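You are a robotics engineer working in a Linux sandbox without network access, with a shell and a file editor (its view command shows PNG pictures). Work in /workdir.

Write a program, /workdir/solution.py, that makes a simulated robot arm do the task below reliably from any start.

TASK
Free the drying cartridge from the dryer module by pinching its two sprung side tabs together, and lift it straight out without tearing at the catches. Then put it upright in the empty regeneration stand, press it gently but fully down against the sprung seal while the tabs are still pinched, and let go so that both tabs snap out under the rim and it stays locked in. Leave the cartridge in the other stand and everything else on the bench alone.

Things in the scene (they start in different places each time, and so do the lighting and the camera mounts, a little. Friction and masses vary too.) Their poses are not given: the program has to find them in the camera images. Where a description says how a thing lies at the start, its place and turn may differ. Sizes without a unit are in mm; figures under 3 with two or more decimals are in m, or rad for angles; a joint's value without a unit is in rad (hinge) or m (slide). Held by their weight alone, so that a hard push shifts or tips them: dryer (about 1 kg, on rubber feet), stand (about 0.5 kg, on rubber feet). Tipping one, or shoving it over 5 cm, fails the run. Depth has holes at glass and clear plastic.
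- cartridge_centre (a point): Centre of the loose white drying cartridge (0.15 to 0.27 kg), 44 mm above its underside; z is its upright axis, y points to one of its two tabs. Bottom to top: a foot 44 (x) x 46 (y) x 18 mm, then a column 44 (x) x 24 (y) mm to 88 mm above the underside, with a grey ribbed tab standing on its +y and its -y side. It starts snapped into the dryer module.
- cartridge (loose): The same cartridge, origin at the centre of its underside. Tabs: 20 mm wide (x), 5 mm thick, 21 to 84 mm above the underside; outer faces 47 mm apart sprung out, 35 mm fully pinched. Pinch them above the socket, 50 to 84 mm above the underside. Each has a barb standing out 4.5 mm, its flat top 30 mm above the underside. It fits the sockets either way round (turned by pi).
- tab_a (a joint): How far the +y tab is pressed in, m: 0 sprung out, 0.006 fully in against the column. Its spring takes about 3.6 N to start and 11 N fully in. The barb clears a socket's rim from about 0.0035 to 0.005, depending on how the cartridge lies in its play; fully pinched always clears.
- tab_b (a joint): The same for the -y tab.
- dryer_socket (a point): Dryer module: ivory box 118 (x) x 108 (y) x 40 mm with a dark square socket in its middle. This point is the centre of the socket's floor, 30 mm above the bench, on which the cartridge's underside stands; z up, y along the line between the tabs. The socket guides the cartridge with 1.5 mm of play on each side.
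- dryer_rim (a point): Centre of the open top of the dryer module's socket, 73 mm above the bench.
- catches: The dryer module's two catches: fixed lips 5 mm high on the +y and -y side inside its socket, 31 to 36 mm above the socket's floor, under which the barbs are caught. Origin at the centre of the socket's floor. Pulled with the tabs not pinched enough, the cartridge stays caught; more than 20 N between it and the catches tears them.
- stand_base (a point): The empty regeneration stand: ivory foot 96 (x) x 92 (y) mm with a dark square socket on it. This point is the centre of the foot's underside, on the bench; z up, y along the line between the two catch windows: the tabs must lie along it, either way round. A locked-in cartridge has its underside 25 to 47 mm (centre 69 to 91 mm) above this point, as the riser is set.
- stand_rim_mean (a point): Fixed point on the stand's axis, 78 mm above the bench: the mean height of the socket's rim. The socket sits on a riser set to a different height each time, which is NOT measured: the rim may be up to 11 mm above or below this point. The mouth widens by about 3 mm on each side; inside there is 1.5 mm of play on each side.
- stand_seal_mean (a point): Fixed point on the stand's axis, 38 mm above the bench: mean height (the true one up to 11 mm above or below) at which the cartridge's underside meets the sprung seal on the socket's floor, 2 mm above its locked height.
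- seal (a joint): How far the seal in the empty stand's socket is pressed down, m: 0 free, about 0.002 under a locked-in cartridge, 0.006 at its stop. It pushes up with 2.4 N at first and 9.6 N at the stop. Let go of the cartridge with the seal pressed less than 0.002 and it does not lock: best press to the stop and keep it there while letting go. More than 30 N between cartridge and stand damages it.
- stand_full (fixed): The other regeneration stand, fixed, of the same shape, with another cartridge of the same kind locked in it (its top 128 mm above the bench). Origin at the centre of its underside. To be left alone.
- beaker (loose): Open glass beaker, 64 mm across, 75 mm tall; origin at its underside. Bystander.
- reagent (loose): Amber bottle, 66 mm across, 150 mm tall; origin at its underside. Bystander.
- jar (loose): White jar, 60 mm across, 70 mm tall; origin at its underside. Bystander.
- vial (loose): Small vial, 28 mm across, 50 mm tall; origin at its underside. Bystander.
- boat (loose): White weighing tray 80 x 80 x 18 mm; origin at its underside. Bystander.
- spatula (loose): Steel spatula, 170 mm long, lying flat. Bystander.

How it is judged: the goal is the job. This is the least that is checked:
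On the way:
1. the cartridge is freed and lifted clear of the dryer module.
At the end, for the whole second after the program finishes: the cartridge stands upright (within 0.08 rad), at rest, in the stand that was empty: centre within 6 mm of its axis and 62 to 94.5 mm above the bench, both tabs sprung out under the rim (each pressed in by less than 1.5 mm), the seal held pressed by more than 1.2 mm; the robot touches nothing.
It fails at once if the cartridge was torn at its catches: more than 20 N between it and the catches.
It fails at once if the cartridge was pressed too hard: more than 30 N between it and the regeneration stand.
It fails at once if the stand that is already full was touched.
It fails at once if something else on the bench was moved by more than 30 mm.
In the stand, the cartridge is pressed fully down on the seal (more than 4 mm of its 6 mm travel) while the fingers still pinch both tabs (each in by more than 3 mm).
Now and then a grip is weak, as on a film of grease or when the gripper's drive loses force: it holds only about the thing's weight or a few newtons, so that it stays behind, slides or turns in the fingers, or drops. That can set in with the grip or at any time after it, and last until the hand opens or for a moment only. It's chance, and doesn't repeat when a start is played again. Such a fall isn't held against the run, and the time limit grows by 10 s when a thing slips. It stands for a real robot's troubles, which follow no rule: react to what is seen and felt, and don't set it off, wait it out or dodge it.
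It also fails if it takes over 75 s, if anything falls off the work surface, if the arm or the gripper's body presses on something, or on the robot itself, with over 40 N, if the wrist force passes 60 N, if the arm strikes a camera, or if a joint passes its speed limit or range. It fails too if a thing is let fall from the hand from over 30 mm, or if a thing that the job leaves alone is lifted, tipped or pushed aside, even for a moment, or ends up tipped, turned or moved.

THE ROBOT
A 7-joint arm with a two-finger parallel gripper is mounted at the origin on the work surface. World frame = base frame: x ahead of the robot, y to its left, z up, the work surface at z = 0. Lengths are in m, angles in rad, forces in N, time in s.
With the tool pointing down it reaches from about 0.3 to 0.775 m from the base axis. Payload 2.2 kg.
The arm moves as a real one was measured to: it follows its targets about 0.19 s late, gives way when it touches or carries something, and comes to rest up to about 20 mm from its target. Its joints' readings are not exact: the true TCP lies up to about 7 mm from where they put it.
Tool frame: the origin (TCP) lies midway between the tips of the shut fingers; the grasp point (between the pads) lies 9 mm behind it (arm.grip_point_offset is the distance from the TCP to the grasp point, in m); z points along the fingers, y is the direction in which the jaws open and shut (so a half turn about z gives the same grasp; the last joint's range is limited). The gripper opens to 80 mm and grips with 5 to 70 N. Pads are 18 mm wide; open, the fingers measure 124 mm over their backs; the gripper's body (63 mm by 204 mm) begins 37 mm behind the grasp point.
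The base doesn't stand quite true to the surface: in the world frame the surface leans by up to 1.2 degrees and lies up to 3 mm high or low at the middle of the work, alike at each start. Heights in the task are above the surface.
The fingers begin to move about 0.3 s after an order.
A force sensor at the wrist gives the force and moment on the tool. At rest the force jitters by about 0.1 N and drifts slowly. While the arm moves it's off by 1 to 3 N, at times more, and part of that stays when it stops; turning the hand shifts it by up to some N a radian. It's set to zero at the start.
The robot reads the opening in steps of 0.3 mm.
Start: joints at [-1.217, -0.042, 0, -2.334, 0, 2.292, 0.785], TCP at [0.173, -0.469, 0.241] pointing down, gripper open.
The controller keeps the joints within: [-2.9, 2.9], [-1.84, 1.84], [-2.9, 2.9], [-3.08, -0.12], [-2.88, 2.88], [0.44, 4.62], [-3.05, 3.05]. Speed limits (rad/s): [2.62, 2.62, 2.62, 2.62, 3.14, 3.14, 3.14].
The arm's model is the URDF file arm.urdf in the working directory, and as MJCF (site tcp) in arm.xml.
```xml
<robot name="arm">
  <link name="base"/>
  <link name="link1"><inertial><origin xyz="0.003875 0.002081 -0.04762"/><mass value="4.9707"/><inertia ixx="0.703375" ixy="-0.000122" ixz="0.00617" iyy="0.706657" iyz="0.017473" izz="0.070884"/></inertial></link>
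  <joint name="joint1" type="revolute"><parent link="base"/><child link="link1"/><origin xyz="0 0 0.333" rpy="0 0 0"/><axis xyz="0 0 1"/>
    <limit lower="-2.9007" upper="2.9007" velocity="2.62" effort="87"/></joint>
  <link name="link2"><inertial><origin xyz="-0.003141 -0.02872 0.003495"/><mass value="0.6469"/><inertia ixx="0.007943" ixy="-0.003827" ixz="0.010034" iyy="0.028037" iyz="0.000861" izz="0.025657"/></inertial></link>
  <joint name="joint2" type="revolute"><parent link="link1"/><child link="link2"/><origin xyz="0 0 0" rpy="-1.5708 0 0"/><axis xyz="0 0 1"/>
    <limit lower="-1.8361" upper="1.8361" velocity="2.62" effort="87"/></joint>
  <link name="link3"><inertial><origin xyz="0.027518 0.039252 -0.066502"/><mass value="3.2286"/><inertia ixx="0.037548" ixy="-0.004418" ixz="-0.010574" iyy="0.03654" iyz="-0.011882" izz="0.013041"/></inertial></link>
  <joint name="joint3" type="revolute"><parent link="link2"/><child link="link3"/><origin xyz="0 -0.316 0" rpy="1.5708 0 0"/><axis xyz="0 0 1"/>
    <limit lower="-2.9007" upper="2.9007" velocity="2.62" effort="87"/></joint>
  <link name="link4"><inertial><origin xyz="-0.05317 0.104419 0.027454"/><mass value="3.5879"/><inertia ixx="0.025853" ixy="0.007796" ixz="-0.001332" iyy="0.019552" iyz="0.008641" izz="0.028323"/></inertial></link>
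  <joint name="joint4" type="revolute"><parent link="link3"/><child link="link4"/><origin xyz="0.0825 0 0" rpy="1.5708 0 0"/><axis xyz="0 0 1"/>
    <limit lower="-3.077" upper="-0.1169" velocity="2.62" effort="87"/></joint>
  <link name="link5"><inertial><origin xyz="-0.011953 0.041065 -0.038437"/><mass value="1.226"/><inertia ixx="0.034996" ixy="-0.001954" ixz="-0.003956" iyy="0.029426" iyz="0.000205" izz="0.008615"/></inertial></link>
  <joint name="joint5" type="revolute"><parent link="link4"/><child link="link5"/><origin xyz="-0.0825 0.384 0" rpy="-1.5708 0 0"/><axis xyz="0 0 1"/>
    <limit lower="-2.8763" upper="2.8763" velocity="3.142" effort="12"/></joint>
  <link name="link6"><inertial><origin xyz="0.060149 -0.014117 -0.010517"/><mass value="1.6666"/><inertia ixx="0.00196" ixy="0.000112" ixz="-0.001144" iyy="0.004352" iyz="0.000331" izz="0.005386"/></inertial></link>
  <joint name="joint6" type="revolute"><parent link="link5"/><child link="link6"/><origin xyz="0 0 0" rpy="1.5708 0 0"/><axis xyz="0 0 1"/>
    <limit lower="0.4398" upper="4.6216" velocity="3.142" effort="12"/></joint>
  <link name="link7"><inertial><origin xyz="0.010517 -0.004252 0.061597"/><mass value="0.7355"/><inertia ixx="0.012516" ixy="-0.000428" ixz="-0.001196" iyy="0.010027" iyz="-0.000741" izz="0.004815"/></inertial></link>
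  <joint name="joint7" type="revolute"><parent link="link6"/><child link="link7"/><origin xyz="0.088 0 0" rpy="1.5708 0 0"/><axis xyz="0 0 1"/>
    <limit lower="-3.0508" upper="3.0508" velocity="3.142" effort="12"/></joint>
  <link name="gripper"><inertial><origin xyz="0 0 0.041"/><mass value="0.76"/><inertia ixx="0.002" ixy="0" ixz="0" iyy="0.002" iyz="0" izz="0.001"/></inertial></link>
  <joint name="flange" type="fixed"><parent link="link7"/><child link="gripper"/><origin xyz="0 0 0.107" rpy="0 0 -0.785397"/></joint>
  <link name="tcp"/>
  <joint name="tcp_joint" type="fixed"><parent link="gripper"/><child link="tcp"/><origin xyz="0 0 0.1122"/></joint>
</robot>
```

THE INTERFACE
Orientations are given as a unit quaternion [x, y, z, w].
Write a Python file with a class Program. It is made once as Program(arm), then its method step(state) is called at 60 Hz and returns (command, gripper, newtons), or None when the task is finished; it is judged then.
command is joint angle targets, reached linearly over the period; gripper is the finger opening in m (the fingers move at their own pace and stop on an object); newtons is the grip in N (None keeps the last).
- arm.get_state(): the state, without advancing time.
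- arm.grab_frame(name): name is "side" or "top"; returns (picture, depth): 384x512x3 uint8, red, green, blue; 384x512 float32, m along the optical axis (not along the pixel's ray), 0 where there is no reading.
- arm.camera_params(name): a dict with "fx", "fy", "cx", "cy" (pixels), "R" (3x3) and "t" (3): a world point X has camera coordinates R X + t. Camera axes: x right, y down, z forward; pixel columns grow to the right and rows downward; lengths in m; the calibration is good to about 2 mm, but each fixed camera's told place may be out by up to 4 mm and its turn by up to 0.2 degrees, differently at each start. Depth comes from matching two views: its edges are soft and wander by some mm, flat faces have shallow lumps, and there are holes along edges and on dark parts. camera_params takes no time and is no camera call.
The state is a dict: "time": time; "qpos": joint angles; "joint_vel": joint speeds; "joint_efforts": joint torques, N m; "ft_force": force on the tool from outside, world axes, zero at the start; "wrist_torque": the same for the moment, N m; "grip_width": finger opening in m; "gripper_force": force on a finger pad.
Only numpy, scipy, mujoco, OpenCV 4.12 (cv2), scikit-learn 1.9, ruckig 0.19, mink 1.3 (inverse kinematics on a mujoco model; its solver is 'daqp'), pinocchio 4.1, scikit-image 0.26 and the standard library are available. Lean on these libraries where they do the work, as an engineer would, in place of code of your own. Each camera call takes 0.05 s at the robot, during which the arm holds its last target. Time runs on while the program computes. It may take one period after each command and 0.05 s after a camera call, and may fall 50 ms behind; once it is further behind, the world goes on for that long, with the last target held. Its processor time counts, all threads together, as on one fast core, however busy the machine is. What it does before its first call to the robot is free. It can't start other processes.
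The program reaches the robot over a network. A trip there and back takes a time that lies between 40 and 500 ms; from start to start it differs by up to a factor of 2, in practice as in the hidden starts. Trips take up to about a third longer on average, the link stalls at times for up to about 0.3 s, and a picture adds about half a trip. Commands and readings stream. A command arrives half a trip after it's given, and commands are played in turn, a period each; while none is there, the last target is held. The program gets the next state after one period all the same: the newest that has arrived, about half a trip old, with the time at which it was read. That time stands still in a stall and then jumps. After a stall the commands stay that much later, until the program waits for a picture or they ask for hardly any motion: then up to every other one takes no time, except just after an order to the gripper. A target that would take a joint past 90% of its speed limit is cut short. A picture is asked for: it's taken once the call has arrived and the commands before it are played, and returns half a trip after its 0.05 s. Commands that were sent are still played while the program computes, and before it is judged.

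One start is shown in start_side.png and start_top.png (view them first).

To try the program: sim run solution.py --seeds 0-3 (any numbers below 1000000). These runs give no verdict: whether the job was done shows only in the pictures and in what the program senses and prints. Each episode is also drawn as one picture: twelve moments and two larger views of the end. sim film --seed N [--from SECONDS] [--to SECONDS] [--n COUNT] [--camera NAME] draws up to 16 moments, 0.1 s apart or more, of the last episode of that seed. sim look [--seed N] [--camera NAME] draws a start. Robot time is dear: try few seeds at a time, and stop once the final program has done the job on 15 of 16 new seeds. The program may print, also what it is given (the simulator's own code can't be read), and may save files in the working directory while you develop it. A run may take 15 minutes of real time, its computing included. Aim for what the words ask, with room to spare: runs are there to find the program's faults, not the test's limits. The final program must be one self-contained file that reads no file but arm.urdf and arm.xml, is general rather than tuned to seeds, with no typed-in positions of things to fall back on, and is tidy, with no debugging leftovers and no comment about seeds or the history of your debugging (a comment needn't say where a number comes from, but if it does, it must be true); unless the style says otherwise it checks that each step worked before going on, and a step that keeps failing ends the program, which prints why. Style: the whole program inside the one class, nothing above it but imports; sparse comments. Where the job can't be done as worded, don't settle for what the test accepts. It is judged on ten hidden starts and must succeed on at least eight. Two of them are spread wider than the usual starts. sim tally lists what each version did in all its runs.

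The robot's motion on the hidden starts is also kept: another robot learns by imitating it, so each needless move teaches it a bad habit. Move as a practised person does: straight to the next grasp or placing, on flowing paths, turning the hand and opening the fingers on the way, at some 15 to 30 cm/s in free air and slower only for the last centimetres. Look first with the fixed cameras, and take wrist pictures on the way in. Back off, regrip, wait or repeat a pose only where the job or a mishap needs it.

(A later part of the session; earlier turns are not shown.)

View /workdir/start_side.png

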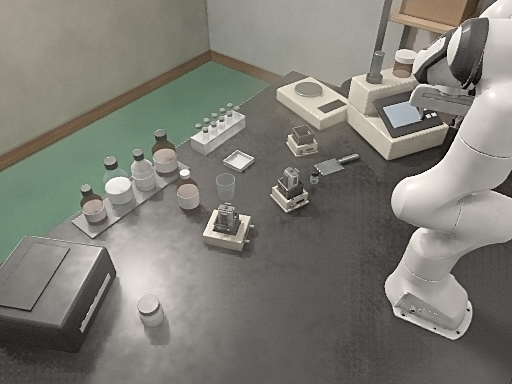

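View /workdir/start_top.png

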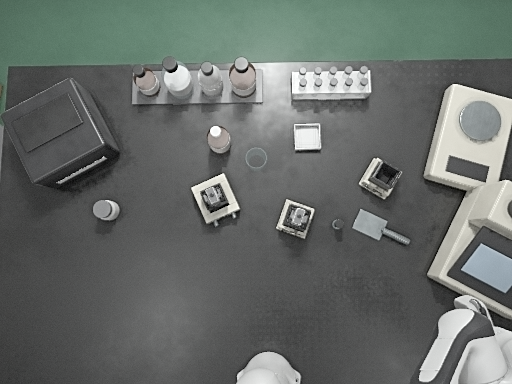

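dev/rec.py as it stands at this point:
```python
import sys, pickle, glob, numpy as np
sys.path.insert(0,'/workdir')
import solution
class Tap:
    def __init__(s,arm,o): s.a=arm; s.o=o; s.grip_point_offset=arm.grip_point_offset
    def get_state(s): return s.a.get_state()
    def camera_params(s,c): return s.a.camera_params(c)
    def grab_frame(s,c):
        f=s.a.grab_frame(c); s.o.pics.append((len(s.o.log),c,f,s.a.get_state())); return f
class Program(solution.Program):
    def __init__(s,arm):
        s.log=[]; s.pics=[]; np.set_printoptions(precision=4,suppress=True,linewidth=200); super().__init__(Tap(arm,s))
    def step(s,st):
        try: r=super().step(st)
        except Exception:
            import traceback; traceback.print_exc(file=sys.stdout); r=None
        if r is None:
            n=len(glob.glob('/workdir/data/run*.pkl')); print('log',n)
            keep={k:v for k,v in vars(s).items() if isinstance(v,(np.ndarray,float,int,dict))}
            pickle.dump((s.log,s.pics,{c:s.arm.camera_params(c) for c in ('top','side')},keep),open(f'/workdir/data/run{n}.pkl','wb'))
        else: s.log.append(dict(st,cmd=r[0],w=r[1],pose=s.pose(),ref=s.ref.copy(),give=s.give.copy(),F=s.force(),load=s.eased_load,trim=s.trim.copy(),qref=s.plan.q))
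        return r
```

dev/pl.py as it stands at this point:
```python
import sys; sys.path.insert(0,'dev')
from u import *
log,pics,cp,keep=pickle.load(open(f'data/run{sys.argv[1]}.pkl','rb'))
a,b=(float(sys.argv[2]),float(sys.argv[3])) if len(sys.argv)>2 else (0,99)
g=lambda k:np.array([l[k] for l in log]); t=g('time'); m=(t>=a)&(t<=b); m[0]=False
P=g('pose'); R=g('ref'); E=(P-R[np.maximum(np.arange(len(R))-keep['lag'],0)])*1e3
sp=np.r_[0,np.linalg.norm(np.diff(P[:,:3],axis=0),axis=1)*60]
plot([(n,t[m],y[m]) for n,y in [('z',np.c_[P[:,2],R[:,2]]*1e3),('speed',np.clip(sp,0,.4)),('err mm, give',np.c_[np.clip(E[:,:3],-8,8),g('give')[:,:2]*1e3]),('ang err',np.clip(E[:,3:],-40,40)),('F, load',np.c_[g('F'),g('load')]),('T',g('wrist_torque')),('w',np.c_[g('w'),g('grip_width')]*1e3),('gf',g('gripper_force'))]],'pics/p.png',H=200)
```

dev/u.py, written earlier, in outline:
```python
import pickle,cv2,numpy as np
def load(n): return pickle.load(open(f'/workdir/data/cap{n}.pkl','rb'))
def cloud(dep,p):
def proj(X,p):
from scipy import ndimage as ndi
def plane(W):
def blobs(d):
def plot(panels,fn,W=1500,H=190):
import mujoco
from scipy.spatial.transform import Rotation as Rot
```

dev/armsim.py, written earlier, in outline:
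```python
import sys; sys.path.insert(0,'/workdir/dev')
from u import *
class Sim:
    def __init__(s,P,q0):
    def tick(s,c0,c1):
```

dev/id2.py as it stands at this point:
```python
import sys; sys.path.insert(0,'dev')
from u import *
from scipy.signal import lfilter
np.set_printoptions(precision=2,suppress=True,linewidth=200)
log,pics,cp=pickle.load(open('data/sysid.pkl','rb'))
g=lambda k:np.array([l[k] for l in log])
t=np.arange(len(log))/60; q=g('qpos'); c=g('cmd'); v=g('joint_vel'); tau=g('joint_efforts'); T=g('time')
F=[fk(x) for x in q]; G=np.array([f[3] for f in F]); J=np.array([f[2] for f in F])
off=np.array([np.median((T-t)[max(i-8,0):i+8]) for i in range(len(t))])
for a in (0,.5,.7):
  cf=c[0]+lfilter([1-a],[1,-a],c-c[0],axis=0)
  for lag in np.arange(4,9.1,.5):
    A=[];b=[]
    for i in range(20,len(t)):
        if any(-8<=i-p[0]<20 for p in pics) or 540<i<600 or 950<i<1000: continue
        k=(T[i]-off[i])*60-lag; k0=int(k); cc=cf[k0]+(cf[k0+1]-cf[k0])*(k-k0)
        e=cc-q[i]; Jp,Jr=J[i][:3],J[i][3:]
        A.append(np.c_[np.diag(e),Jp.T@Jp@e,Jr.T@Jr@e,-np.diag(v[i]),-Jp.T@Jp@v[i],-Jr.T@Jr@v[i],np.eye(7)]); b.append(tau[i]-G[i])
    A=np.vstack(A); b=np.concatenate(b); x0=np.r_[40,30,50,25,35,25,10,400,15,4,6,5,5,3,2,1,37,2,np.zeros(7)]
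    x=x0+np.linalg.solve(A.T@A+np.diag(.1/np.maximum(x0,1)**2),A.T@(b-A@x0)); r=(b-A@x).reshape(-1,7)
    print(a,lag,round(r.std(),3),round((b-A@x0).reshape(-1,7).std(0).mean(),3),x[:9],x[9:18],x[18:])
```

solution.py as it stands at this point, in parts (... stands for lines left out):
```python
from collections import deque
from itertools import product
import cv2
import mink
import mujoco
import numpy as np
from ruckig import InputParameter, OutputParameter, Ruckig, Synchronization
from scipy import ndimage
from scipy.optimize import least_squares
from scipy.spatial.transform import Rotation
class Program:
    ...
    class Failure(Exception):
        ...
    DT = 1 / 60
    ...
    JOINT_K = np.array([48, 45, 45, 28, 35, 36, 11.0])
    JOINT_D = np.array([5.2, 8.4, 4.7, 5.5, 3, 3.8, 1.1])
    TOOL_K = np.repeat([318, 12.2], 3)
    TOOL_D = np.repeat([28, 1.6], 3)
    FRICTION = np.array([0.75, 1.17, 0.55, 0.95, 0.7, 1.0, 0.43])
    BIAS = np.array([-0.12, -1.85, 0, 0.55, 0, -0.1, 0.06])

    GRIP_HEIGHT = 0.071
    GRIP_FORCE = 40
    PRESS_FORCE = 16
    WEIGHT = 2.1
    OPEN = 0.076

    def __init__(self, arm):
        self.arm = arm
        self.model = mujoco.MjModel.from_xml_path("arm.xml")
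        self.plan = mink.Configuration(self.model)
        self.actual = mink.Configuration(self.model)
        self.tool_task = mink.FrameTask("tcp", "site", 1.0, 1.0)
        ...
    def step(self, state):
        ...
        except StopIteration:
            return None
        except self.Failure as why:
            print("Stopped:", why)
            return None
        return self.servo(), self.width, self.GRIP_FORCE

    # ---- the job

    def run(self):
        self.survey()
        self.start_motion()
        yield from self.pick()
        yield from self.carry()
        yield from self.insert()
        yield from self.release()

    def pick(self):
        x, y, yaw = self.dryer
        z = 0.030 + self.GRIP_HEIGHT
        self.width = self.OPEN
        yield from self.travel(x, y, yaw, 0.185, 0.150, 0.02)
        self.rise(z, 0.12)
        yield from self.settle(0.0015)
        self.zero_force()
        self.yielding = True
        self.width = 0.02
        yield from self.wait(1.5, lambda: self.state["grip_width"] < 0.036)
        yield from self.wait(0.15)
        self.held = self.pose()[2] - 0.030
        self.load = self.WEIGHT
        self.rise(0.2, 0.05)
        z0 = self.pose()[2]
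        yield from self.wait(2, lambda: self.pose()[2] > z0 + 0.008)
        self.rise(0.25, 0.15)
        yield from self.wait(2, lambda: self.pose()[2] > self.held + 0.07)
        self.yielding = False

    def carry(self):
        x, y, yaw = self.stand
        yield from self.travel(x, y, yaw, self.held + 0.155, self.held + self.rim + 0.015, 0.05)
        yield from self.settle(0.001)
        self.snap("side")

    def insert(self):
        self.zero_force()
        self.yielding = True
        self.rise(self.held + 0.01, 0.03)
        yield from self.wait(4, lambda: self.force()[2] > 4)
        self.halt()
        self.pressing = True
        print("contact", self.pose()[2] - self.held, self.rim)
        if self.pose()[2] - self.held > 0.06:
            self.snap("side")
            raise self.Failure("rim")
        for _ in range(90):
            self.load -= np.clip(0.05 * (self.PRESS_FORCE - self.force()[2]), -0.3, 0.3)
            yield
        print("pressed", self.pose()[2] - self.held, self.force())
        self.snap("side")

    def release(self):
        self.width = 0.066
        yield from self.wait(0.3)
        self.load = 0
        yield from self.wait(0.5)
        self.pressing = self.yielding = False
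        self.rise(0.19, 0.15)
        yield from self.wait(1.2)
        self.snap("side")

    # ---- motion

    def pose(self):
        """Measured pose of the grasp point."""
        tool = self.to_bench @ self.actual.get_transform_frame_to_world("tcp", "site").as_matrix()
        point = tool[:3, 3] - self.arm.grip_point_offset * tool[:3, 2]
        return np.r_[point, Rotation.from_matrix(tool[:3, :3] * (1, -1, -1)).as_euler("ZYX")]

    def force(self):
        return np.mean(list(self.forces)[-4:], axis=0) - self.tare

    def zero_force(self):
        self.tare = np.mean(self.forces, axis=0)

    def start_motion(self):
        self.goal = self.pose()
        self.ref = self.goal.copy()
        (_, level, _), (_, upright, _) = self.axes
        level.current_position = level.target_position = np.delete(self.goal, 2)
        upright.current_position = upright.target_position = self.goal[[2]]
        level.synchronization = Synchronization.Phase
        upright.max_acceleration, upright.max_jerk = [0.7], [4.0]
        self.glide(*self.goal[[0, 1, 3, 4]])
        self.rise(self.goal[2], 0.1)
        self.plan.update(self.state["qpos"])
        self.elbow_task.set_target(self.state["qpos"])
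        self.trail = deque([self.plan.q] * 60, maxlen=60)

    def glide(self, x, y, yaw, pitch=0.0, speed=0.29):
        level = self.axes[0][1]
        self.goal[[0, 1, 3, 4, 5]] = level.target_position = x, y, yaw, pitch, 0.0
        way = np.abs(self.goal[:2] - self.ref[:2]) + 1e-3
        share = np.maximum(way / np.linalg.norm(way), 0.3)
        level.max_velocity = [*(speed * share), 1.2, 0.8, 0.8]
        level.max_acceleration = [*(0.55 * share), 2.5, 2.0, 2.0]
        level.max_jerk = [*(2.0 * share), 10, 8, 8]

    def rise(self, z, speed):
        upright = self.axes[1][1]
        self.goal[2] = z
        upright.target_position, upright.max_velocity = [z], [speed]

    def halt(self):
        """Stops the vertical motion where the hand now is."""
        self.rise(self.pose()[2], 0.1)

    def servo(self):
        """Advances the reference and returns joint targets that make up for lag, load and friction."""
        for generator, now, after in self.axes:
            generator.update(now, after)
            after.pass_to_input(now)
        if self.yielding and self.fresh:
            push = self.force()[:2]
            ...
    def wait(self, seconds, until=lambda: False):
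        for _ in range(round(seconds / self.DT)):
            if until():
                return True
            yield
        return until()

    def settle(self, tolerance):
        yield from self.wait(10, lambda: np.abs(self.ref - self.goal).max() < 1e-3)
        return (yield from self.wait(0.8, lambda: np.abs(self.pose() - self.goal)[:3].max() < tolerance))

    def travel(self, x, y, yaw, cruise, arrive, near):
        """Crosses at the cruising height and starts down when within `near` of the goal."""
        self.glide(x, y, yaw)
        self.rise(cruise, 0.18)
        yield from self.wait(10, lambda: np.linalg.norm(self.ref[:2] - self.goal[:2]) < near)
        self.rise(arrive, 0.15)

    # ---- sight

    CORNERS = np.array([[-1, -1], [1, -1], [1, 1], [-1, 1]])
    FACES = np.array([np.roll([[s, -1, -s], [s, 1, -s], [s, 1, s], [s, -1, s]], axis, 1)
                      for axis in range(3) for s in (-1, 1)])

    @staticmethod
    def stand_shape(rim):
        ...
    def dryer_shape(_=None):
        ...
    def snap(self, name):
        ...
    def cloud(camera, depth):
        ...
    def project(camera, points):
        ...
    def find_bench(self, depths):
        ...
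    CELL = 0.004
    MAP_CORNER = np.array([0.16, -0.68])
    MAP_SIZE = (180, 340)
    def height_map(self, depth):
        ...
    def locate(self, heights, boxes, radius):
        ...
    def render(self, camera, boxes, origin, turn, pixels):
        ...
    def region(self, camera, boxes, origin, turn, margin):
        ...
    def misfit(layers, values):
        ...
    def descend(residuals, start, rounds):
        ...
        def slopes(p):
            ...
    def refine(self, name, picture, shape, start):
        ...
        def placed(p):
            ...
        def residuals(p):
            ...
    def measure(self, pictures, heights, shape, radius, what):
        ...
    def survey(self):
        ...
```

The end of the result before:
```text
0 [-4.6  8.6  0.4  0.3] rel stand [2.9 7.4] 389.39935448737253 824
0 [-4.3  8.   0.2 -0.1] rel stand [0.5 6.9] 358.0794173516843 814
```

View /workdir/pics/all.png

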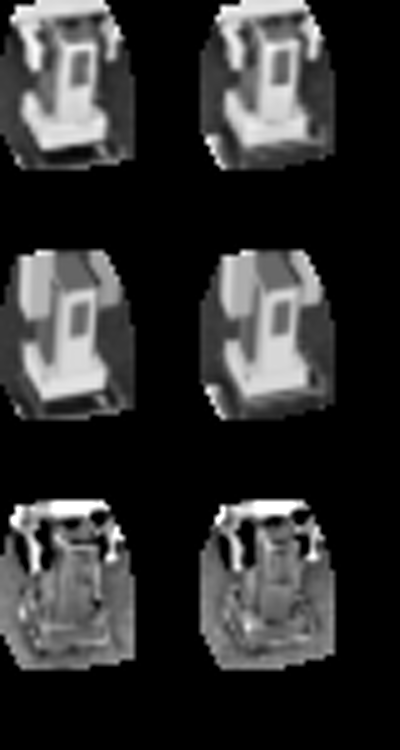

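```bash
cd /workdir; python - <<'E'
s=open('solution.py').read()
a=s.index("    # ---- the job"); b=s.index("    # ---- motion")
s=s[:a]+'''    # ---- the job

    def run(self):
        self.survey()
        self.start_motion()
        yield from self.reach(*self.dryer, 0.030)
        yield from self.pinch(0.030)
        yield from self.extract()
        yield from self.carry()
        self.aim()
        yield from self.insert()
        yield from self.press()
        yield from self.release()
        self.rise(self.rim + 0.09, 0.15)
        yield from self.wait(1.0)
        self.snap("side")

    def pinched(self):
        return 0.027 < self.state["grip_width"] < 0.035 and self.state["gripper_force"] > 15

    def underside(self):
        return self.pose()[2] - self.held

    def distance_left(self):
        return np.linalg.norm(self.goal[:2] - self.ref[:2])

    def reach(self, x, y, yaw, base):
        """Brings the open fingers down around the tabs of a cartridge whose underside is at `base`."""
        self.width = self.OPEN
        self.glide(x, y, yaw)
        self.rise(0.18, max(0.02, 0.3 * abs(self.ref[2] - 0.18) / (self.distance_left() + 0.05)))
        yield from self.wait(10, lambda: self.distance_left() < 0.05)
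        self.rise(base + 0.105, 0.15)
        yield from self.wait(10, lambda: self.distance_left() < 0.006)
        self.rise(base + self.GRIP_HEIGHT, 0.12)
        yield from self.wait(10, lambda: abs(self.ref[2] - self.goal[2]) < 0.004)

    def pinch(self, base):
        self.width = self.SHUT
        yield from self.wait(0.35)
        self.zero_force()
        self.yielding = True
        yield from self.wait(1.3, lambda: self.state["gripper_force"] > 0.8 * self.GRIP_FORCE)
        self.held = self.pose()[2] - base
        print("pinch", self.state["grip_width"], self.state["gripper_force"], self.give)
        return self.pinched()

    def extract(self):
        start = self.underside()
        self.load = self.WEIGHT
        self.rise(self.held + 0.11, 0.05)
        yield from self.wait(2, lambda: self.underside() > start + 0.005)
        self.rise(self.held + self.rim + self.HOVER, 0.13)
        yield from self.wait(2, lambda: self.underside() > 0.066)
        self.yielding = False

    def carry(self):
        self.glide(*self.stand)
        tall = np.argwhere(self.heights > 0.08)
        places, tops = tall * self.CELL + self.MAP_CORNER, self.heights[tuple(tall.T)]
        others = np.minimum(*(np.linalg.norm(places - end[:2], axis=1) for end in (self.dryer, self.stand))) > 0.06
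        places, tops = places[others], tops[others]
        while self.distance_left() > 1e-4 or abs(self.ref[2] - self.goal[2]) > 1e-4:
            here = self.pose()[:2]
            way = self.goal[:2] - here
            along = np.clip((places - here) @ way / (way @ way + 1e-9), 0, 1)
            in_way = np.linalg.norm(places - here - np.outer(along, way), axis=1) < 0.06
            height = max(self.rim + self.HOVER, tops[in_way].max(initial=0) + 0.04)
            self.rise(self.held + height, 0.15)
            yield
        yield from self.wait(0.05)

    def aim(self):
        picture, _ = self.snap("side")
        self.actual.update(self.arm.get_state()["qpos"])
        pose = self.pose()
        turn = Rotation.from_euler("ZYX", pose[3:]).as_matrix()
        origin = pose[:3] - self.held * turn[:, 2]
        found = self.spot(picture, origin, turn)
        shift = self.stand_seen[:2] - origin[:2] - found[:2] / 1000
        print("aim", found, "shift", shift * 1000, "expected", (self.dryer_seen - np.r_[self.dryer, 0])[:2] * 1000, np.degrees([self.dryer[2], self.stand[2]]))
        self.glide(*(origin[:2] + shift), self.stand[2])

    def insert(self):
        self.rise(self.held + self.rim - 0.06, 0.035)
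        yield from self.wait(0.3)
        self.zero_force()
        self.yielding = True
        yield from self.wait(4, lambda: np.mean(self.forces, axis=0)[2] - self.tare[2] > 4 and self.force()[2] > 6)
        print("contact", self.underside() - self.rim, self.rim, self.give)
        if self.underside() > self.rim - 0.03:
            self.snap("side")
            raise self.Failure("rim")

    def press(self):
        self.pressing = True
        self.halt()
        self.load -= 6
        for _ in range(80):
            self.load -= np.clip(0.05 * (self.PRESS_FORCE - self.force()[2]), -0.3, 0.3)
            yield
        print("pressed", self.underside() - self.rim, self.force(), self.load, self.give)

    def release(self):
        self.width = 0.066
        yield from self.wait(0.3)
        self.load = 0
        yield from self.wait(0.4)
        self.pressing = self.yielding = False

'''+s[b:]
s=s.replace("    OPEN = 0.076\n","    OPEN, SHUT = 0.076, 0.015\n    HOVER = 0.026\n")
a=s.index("    def settle("); b=s.index("    # ---- sight")
s=s[:a]+s[b:]
s+='''
    def spot(self, picture, origin, turn):
        camera = self.cameras["side"]
        eye = turn.T @ (-camera["t"] @ camera["R"] - origin)
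        front, near = np.where(eye[:2] > 0, 1, -1)
        boxes = [(0, 0, 44, 46, 0, 18), (0, -25 * near, 20, 16, 62, 115), (0, -15 * near, 20, 5, 21, 84),
                 (0, 0, 44, 24, 18, 88), (22 * front, 0, 0, 13, 50, 78),
                 (0, 15 * near, 20, 5, 21, 84), (0, 25 * near, 20, 16, 62, 115)]
        mask = self.region(camera, [(0, 0, 44, 46, 0, 18), (0, 0, 44, 24, 0, 50)], origin, turn, 5)
        pixels = np.float32(np.argwhere(mask)[:, ::-1])
        scale = np.percentile(picture[mask], 92)

        def residuals(p):
            turned = turn @ Rotation.from_euler("ZY", p[2:], degrees=True).as_matrix()
            layers = self.render(camera, boxes, origin + np.r_[p[:2], 0] / 1000, turned, pixels)
            layers = np.vstack([layers, layers[0] * self.backdrop[mask] / scale])
            return np.r_[self.misfit(layers, picture[mask] / scale), p[2], 0.5 * p[3]]

        starts = [np.array([x, y, 0.0, 0]) for x, y in product(range(-12, 13, 6), repeat=2)]
        return self.descend(residuals, min(starts, key=lambda p: np.sum(residuals(p) ** 2)), 8)
'''
open('solution.py','w').write(s)
E
cat >> dev/rec.py <<'E'
    def insert(s):
        yield from s.wait(1.0); s.aim(); yield from super().insert()
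E
sim run dev/rec.py --seeds 0-3 | grep -v -e "  dryer" -e "  stand"; python dev/pl.py 1 8.5 20
```

View /workdir/pics/p.png

```text
seed 0: ran (17.01 s, 0.55 s of it while the program computed)
  peaks (forces smoothed over 0.04 s; joint_speed as a share of its limit): {'wrist_N': 14.03, 'joint_speed': 0.32}
  printed:
    pinch 0.030492 39.640875015227266 [0. 0. 0.]
    aim [-4.3755  8.9947  0.7602 -0.4212] shift [ -3.3249 -10.174 ] expected [-5.8273  0.7864] [-33.4639 -34.073 ]
    aim [-4.587   9.047   0.3279 -0.0942] shift [ 0.7474 -1.3371] expected [-5.8273  0.7864] [-33.4639 -34.073 ]
    contact -0.042890655566677025 0.07921867117400282 [-0.0002  0.0004  0.    ]
    pressed -0.045659924231416474 [-0.4882  1.3041 16.1248] -12.928569398060324 [-0.0013  0.0045  0.    ]
    log 3
seed 1: ran (16.97 s, 0.59 s of it while the program computed)
  peaks (forces smoothed over 0.04 s; joint_speed as a share of its limit): {'wrist_N': 14.8, 'joint_speed': 0.35}
  printed:
    pinch 0.030492 39.76430816401262 [ 0.     -0.0008  0.    ]
    aim [-0.9725  2.331  -1.2479  0.6903] shift [  1.5407 -10.0357] expected [ 0.3313 -4.5096] [31.0512  2.6568]
    aim [-0.9879  2.3768 -1.4247  0.5168] shift [-0.2246 -1.3009] expected [ 0.3313 -4.5096] [31.0512  2.6568]
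    contact -0.044607897038325295 0.07694127608019503 [-0.0007 -0.      0.    ]
    pressed -0.04796332238417303 [ 1.4348  0.304  16.1697] -18.74251645799062 [-0.0023 -0.      0.    ]
    log 2
seed 2: ran (16.94 s, 0.46 s of it while the program computed)
  peaks (forces smoothed over 0.04 s; joint_speed as a share of its limit): {'wrist_N': 13.89, 'joint_speed': 0.28}
  printed:
    pinch 0.0315 32.40911707808209 [-0.0002 -0.0006  0.    ]
    aim [6.5135 9.1361 0.5447 0.2476] shift [-7.2193 -9.1166] expected [0.7574 2.4394] [-27.8356 -24.0099]
    aim [6.5248 8.8864 0.8926 0.1902] shift [-1.1886 -0.5054] expected [0.7574 2.4394] [-27.8356 -24.0099]
    contact -0.04412396050824652 0.08308982746950193 [-0.  0.  0.]
    pressed -0.04730417038071544 [-0.9982  0.4979 16.2466] -13.022600707082493 [-0.0014  0.0003  0.    ]
    log 4
seed 3: ran (16.55 s, 0.45 s of it while the program computed)
  peaks (forces smoothed over 0.04 s; joint_speed as a share of its limit): {'wrist_N': 15.93, 'joint_speed': 0.28}
  printed:
    pinch 0.0315 32.577797145921195 [0. 0. 0.]
    aim [ 5.8202 -0.6253  0.987  -0.6874] shift [-5.6523  1.8798] expected [ 0.2778 -0.6426] [5.7741 0.6237]
    aim [ 5.0808 -1.0939  0.1213  0.2235] shift [0.1586 0.4485] expected [ 0.2778 -0.6426] [5.7741 0.6237]
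    contact -0.04585988495012755 0.08249638135616219 [ 0.0002 -0.0006  0.    ]
    pressed -0.049355996502403465 [ 2.1597 -0.3269 17.2843] -16.114358321284282 [ 0.0065 -0.0014  0.    ]
    log 1
seed 0 drawn, picture: /workdir/pics/film_18_0.png
seed 1 drawn, picture: /workdir/pics/film_18_1.png
seed 2 drawn, picture: /workdir/pics/film_18_2.png
seed 3 drawn, picture: /workdir/pics/film_18_3.png
4 run
```

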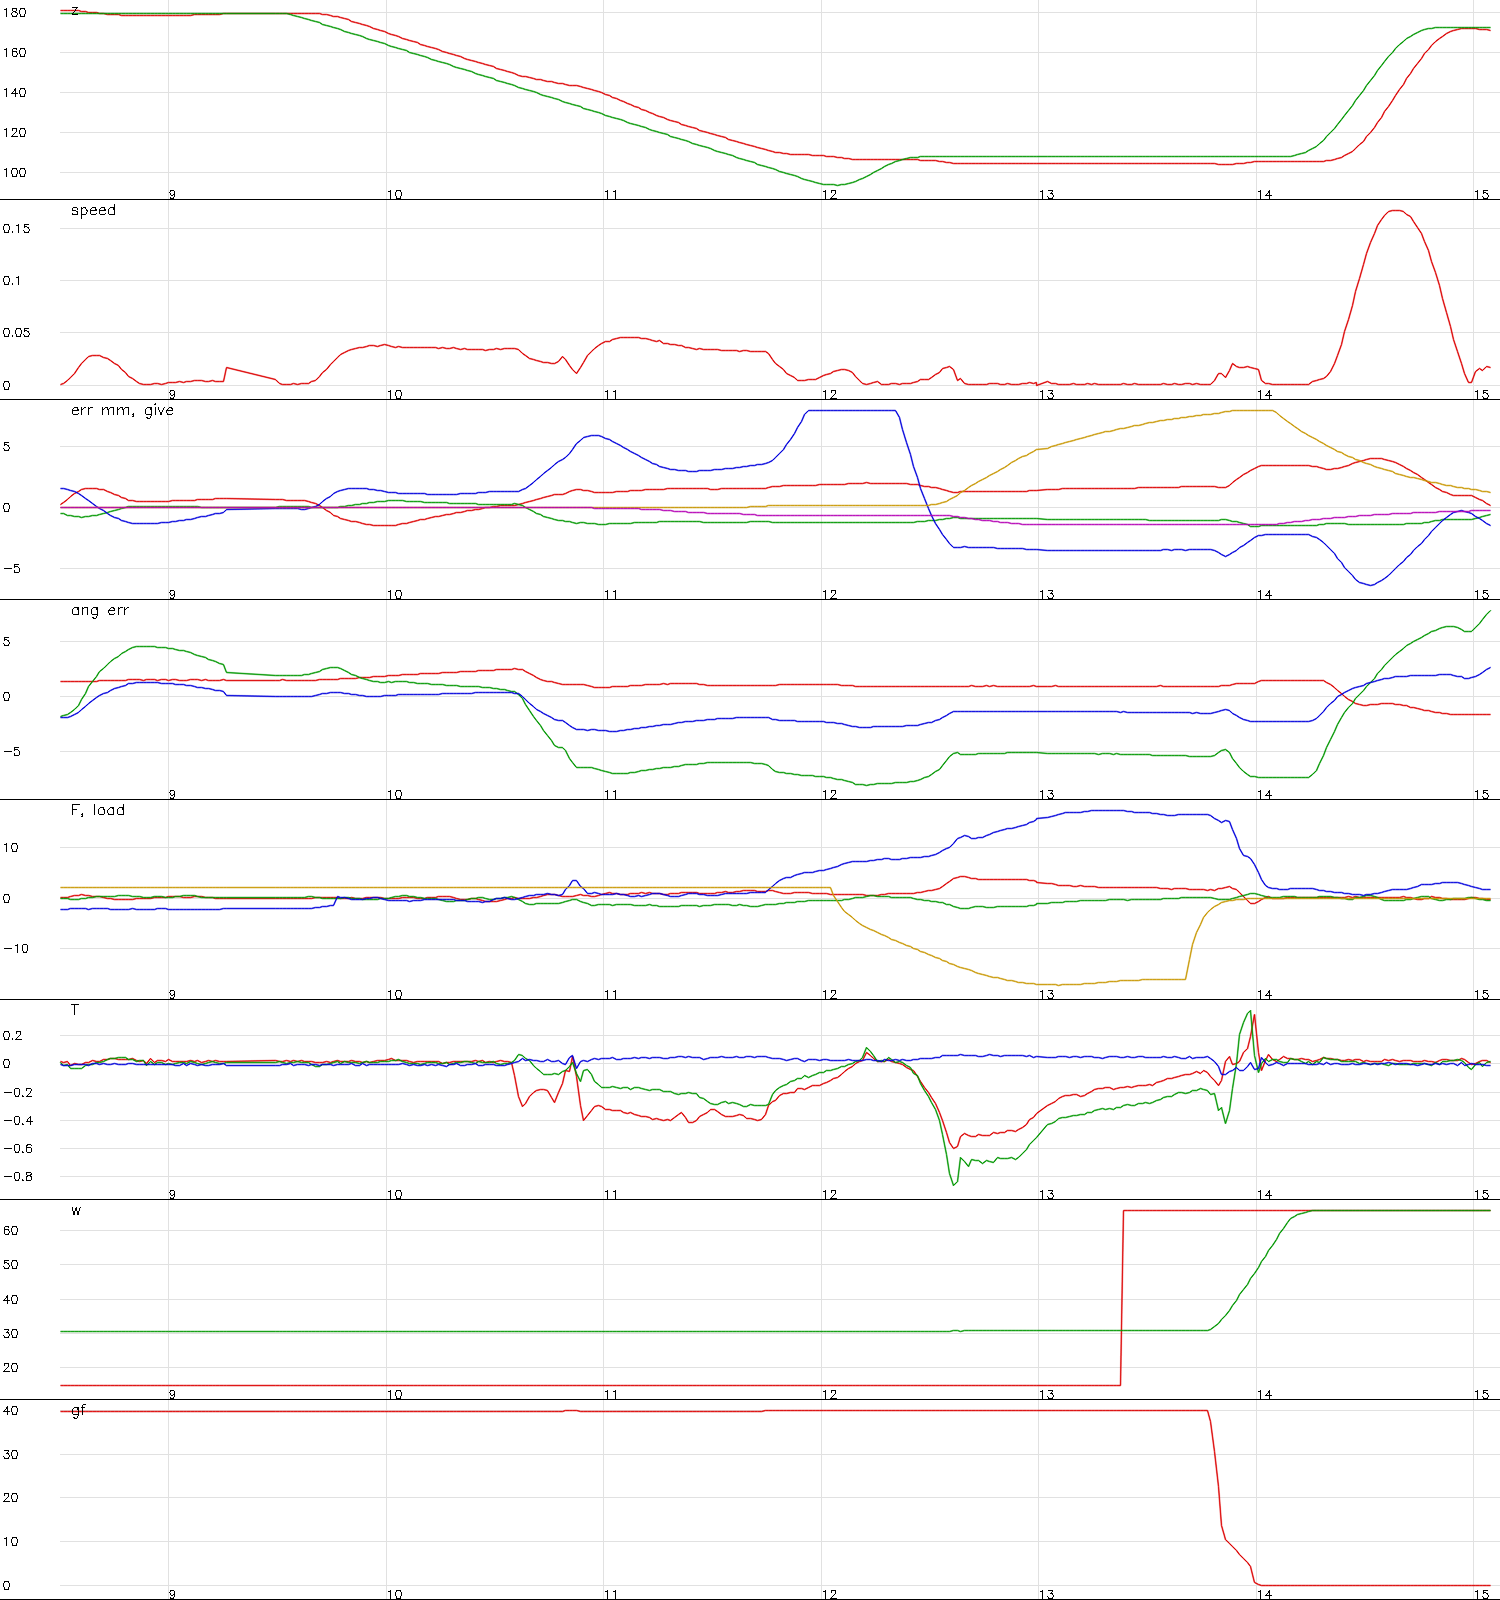

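```bash
cd /workdir; cat > dev/an.py <<'E'
import sys; sys.path.insert(0,'dev')
from u import *
np.set_printoptions(precision=1,suppress=True,linewidth=200)
for n in sys.argv[1:]:
    log,pics,cp,k=pickle.load(open(f'data/run{n}.pkl','rb')); g=lambda x:np.array([l[x] for l in log])
    P=g('pose'); R=g('ref'); F=g('F'); i0=pics[2][0]; u=(P[:,2]-k['held']-k['rim'])*1e3
    foot=P[:,:3]-k['held']*Rot.from_euler('ZYX',P[:,3:]).as_matrix()[:,:,2]
    print(n,k['stand'][:2]*1e3,'lag',k['lag'])
    for h in (10,2,-3,-8,-15,-25,-35,-42):
        i=i0+np.argmax(u[i0:]<h); print('  ',h,(foot[i,:2]-R[i,:2])*1e3,F[i-1:i+4].mean(0))
    i=pics[1][0]; W=g('grip_width'); j=np.argmax(W<.05); j2=np.argmax(W<.032); print('  pinch F',abs(g('ft_force')[j-10:j2+5]-g('ft_force')[j-12]).max(0),'moved',(P[j2+8,:3]-P[j-10,:3])*1e3,'err',(P[j-10,:3]-R[j-10,:3])*1e3)
E
python dev/an.py 1 2 3 4
cat > dev/fr.py <<'E'
import sys; sys.path.insert(0,'dev')
from u import *
from scipy.signal import savgol_filter as sg
np.set_printoptions(precision=2,suppress=True,linewidth=200)
for n in sys.argv[1:]:
    log,pics,cp,k=pickle.load(open(f'data/run{n}.pkl','rb')); g=lambda x:np.array([l[x] for l in log]); j=np.argmax(g('grip_width')<.05)
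    t=g('time')[1:j]; q=g('qpos')[1:j]; v=g('joint_vel')[1:j]; tau=g('joint_efforts')[1:j]; tt=np.arange(t[0],t[-1],1/60); I=lambda Y:np.array([np.interp(tt,t,y) for y in Y.T]).T
    q,v,tau=I(q),I(v),I(tau); a=sg(v,11,2,deriv=1,delta=1/60,axis=0); fr=[]
    for i in range(len(tt)):
        D.qpos[:]=q[i]; D.qvel[:]=v[i]; D.qacc[:]=a[i]; mujoco.mj_inverse(M,D); fr.append(tau[i]-D.qfrc_inverse)
    fr=np.array(fr); print(n,'+',np.array([np.median(fr[v[:,j]>.02,j]) for j in range(7)]),'-',np.array([np.median(fr[v[:,j]<-.02,j]) for j in range(7)]))
E
python dev/fr.py 1 2 3 4 2>/dev/null
```

View /workdir/pics/film_18_2.png

```text
1 [ 562.  -277.5] lag 8
   10 [-1.   0.5] [ 0.1 -0.  -0.3]
   2 [-0.2  0.3] [-0.3  0.  -0.7]
   -3 [0.2 0.3] [-0.   0.1 -0.1]
   -8 [ 1.3 -1. ] [ 0.7 -0.9  0.7]
   -15 [ 1.8 -1.5] [ 0.9 -1.3  0.8]
   -25 [ 2.  -1.3] [ 0.8 -1.5  0.7]
   -35 [ 2.  -1.3] [ 1.1 -1.3  0.8]
   -42 [ 2.  -1.3] [ 1.4 -1.3  1.9]
  pinch F [1.7 1.4 6.5] moved [0.6 0.5 2. ] err [ 0.1 -0.8 -1.5]
2 [482.2 -31.2] lag 8
   10 [-1.2  0.6] [-0.3  0.  -0.5]
   2 [-1.   0.6] [-0.1  0.3 -0.2]
   -3 [-0.8  0.5] [-0.4  0.2 -0.4]
   -8 [-0.5  0.2] [-0.3 -0.2  0.5]
   -15 [-0.1 -0.3] [-0.  -0.1 -0.5]
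   -25 [ 0.  -0.2] [-0.2 -0.2 -0.6]
   -35 [ 0.2 -0.1] [ 0.2 -0.2 -0.5]
   -42 [ 0.3 -0.1] [-1.1  0.2  2.4]
  pinch F [1.5 5.  3.2] moved [ 1.4 -0.7  2.3] err [ 0.7 -1.3 -1.6]
3 [ 600.7 -223.9] lag 8
   10 [-1.1  1.5] [0.  0.1 0. ]
   2 [-0.1  1.2] [ 0.2  0.2 -0.7]
   -3 [0.2 1.1] [-0.2 -0.  -0.7]
   -8 [0.3 1.2] [-0.5  0.3 -0.7]
   -15 [0.4 1.2] [ 0.1  0.1 -1. ]
   -25 [0.3 0.8] [ 0.1 -0.1 -0.3]
   -35 [0.5 0.6] [ 0.   0.1 -0.8]
   -42 [0.9 0.6] [-1.5  1.8  5.6]
  pinch F [2.1 1.6 7.4] moved [0.5 0.8 2. ] err [ 0.3 -1.4 -1.7]
4 [ 524.6 -356.1] lag 12
   10 [-1.8  2.6] [-0.   0.2 -0.4]
   2 [-0.9  1.6] [ 0.1 -0.1 -0.1]
   -3 [-0.6  1.1] [ 0.3 -0.1  0.1]
   -8 [-0.6  0.9] [-0.1  0.1  0.6]
   -15 [-0.4  0.5] [-0.2  0.   0.4]
   -25 [-0.2  0.3] [ 0.1  0.1 -0.3]
   -35 [0.1 0.2] [0.2 0.  0.2]
   -42 [ 0.4 -0. ] [-0.5  0.7  3.2]
  pinch F [2.7 4.6 5.7] moved [-0.  -0.2  2.2] err [ 0.1 -1.3 -1.4]
1 + [ 0.91 -0.23   nan  1.63   nan  0.73  0.42] - [  nan -2.2    nan -0.35 -0.53 -0.78 -0.46]
2 + [ 0.79 -0.14   nan  1.72  0.87  0.73  0.43] - [  nan -2.02  1.85 -0.35   nan -0.78 -0.47]
3 + [ 0.83 -0.27   nan  1.76   nan  0.79  0.43] - [  nan -2.07   nan -0.32   nan -0.65   nan]
4 + [ 0.89 -0.26   nan  1.69   nan  0.75  0.44] - [  nan -2.17   nan -0.34   nan -0.65   nan]
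```

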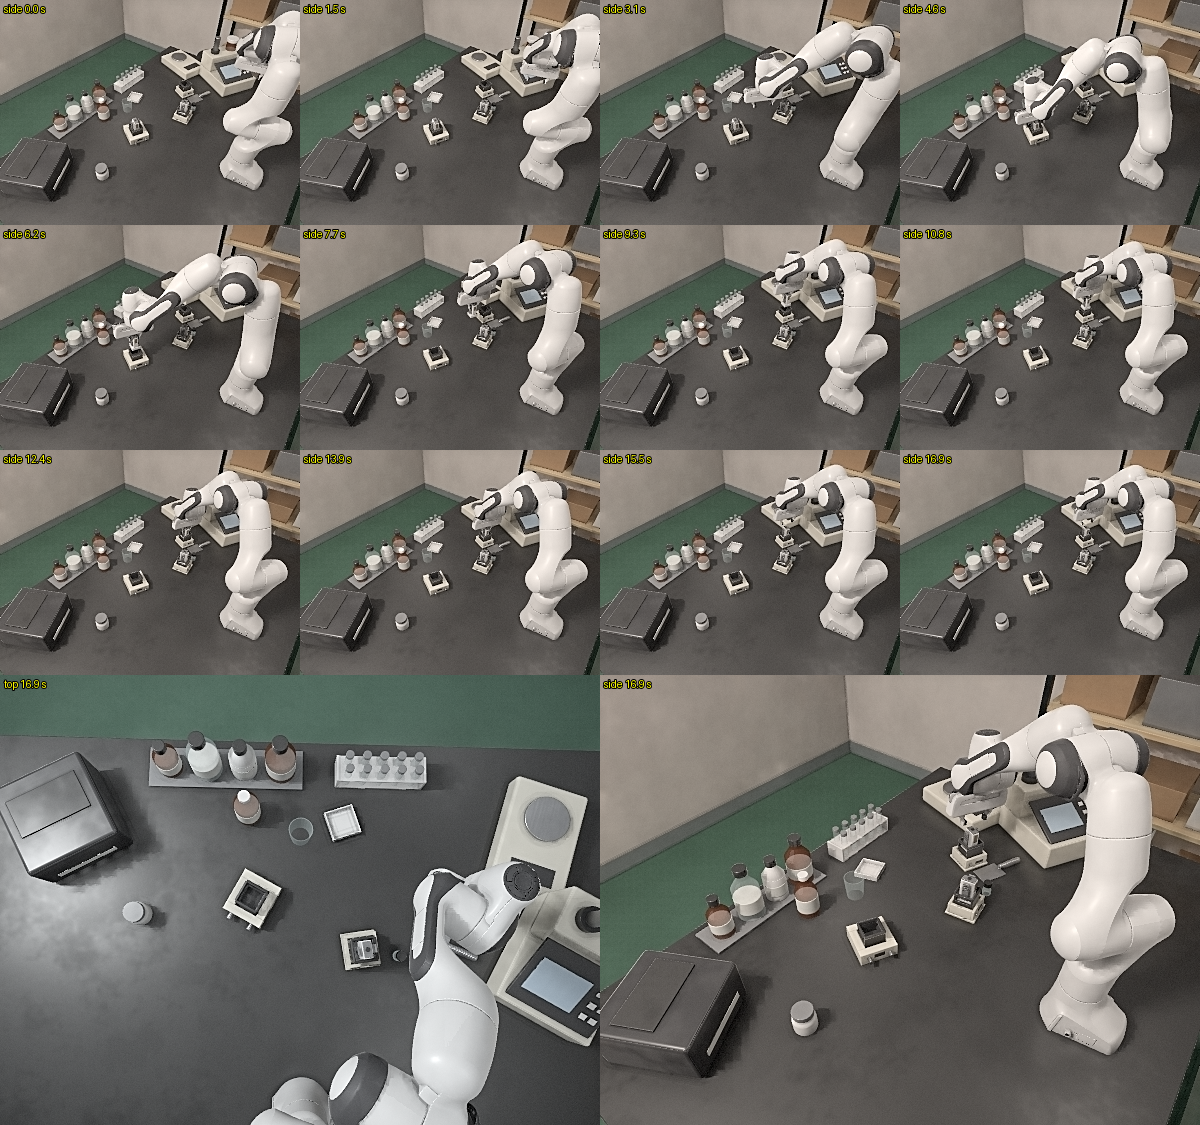

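```bash
cd /workdir; cat > dev/refit.py <<'E'
from armsim import *
from multiprocessing import Pool
from scipy.optimize import least_squares
np.set_printoptions(precision=2,suppress=True,linewidth=200)
logs=[pickle.load(open('data/sysid.pkl','rb'))[0]]
for n in range(5):
    log,pics,_,k=pickle.load(open(f'data/run{n}.pkl','rb')); u=np.array([l['pose'][2] for l in log])-k['held']-k['rim']; i0=pics[2][0]; logs.append(log[1:i0+np.argmax(u[i0:]<.004)])
def rep(P,log,lag,w):
    T=np.array([l['time'] for l in log]); c=np.array([l['cmd'] for l in log]); t=np.arange(len(T))/60
    off=ndi.median_filter(T-t,15,mode='nearest'); tc=t+off+lag/60
    tt=np.arange(T[0],T[-1]+.05,1/60); C=np.array([np.interp(tt,tc,x,left=q) for x,q in zip(c.T,log[0]['qpos'])]).T; G=np.interp(tt,T,[l['gripper_force'] for l in log])
    s=Sim(P,log[0]['qpos']); Q=[s.d.qpos.copy()]
    for i in range(len(tt)-1): s.F[2]=P[32]-w*(G[i]>35); s.tick(C[i],C[i+1]); Q.append(s.d.qpos.copy())
    return (np.array([np.interp(T,tt,x) for x in np.array(Q).T]).T-np.array([l['qpos'] for l in log]))*1e3
X0=np.r_[48,45,45,28,35,32,11,318,12.2, 5.2,8.4,4.7,5.5,3,3.8,1.1,28,1.6, .8,1.1,.7,.98,.7,.85,.44, .1,.8,0,-.1,0,0,0, -1.5, 8.5,8.5,9,8.5,8.5,12, 2.2,2.2,2.2,2.2,2.2,2.2]
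sc=np.maximum(abs(X0),1)*.3
def f(x):
    X=X0+x*sc; return np.concatenate([rep(X,l,X[33+i],X[39+i])[::4].ravel() for i,l in enumerate(logs)]+[x*4])
if __name__=='__main__':
    pool=Pool(4)
    def jac(x):
        r=pool.map(f,[x]+[x+.04*e for e in np.eye(len(x))]); return (np.array(r[1:])-r[0]).T/.04
    r=least_squares(f,np.zeros(len(X0)),jac,max_nfev=12,loss='soft_l1'); X=X0+r.x*sc; np.save('data/X.npy',X)
    for i,l in enumerate(logs): print(np.mean(abs(rep(X,l,X[33+i],X[39+i])),0))
    print(X[:9],X[9:18],X[18:25],X[25:33],X[33:],sep='\n')
E
export OMP_NUM_THREADS=1 OPENBLAS_NUM_THREADS=1; time python dev/refit.py
```

```text
[1.15 0.96 0.88 1.06 0.05 0.45 0.53]
[1.13 1.09 0.1  1.32 0.33 1.3  0.6 ]
[1.26 1.76 0.1  1.77 0.55 0.76 0.86]
[1.78 2.04 1.2  1.81 0.61 1.13 0.86]
[1.44 1.21 0.11 1.73 0.36 0.98 0.66]
[1.66 1.44 0.82 1.32 0.38 1.07 0.71]
[ 88.64  47.63   4.46  29.28  55.51  36.18  15.4  305.88  19.4 ]
[ 8.68  8.82  4.42  5.26  2.58  2.7   1.36 27.91  2.54]
[1.16 1.22 0.67 0.9  1.12 1.11 0.6 ]
[ 0.16  0.62  0.01  0.4  -0.33  0.23 -0.1  -2.39]
[ 8.68  8.67  8.68  8.8   8.7  10.58  2.2   2.26  2.14  2.36  2.04  2.19]

real	2m59.375s
user	9m51.660s
sys	0m1.051s
```

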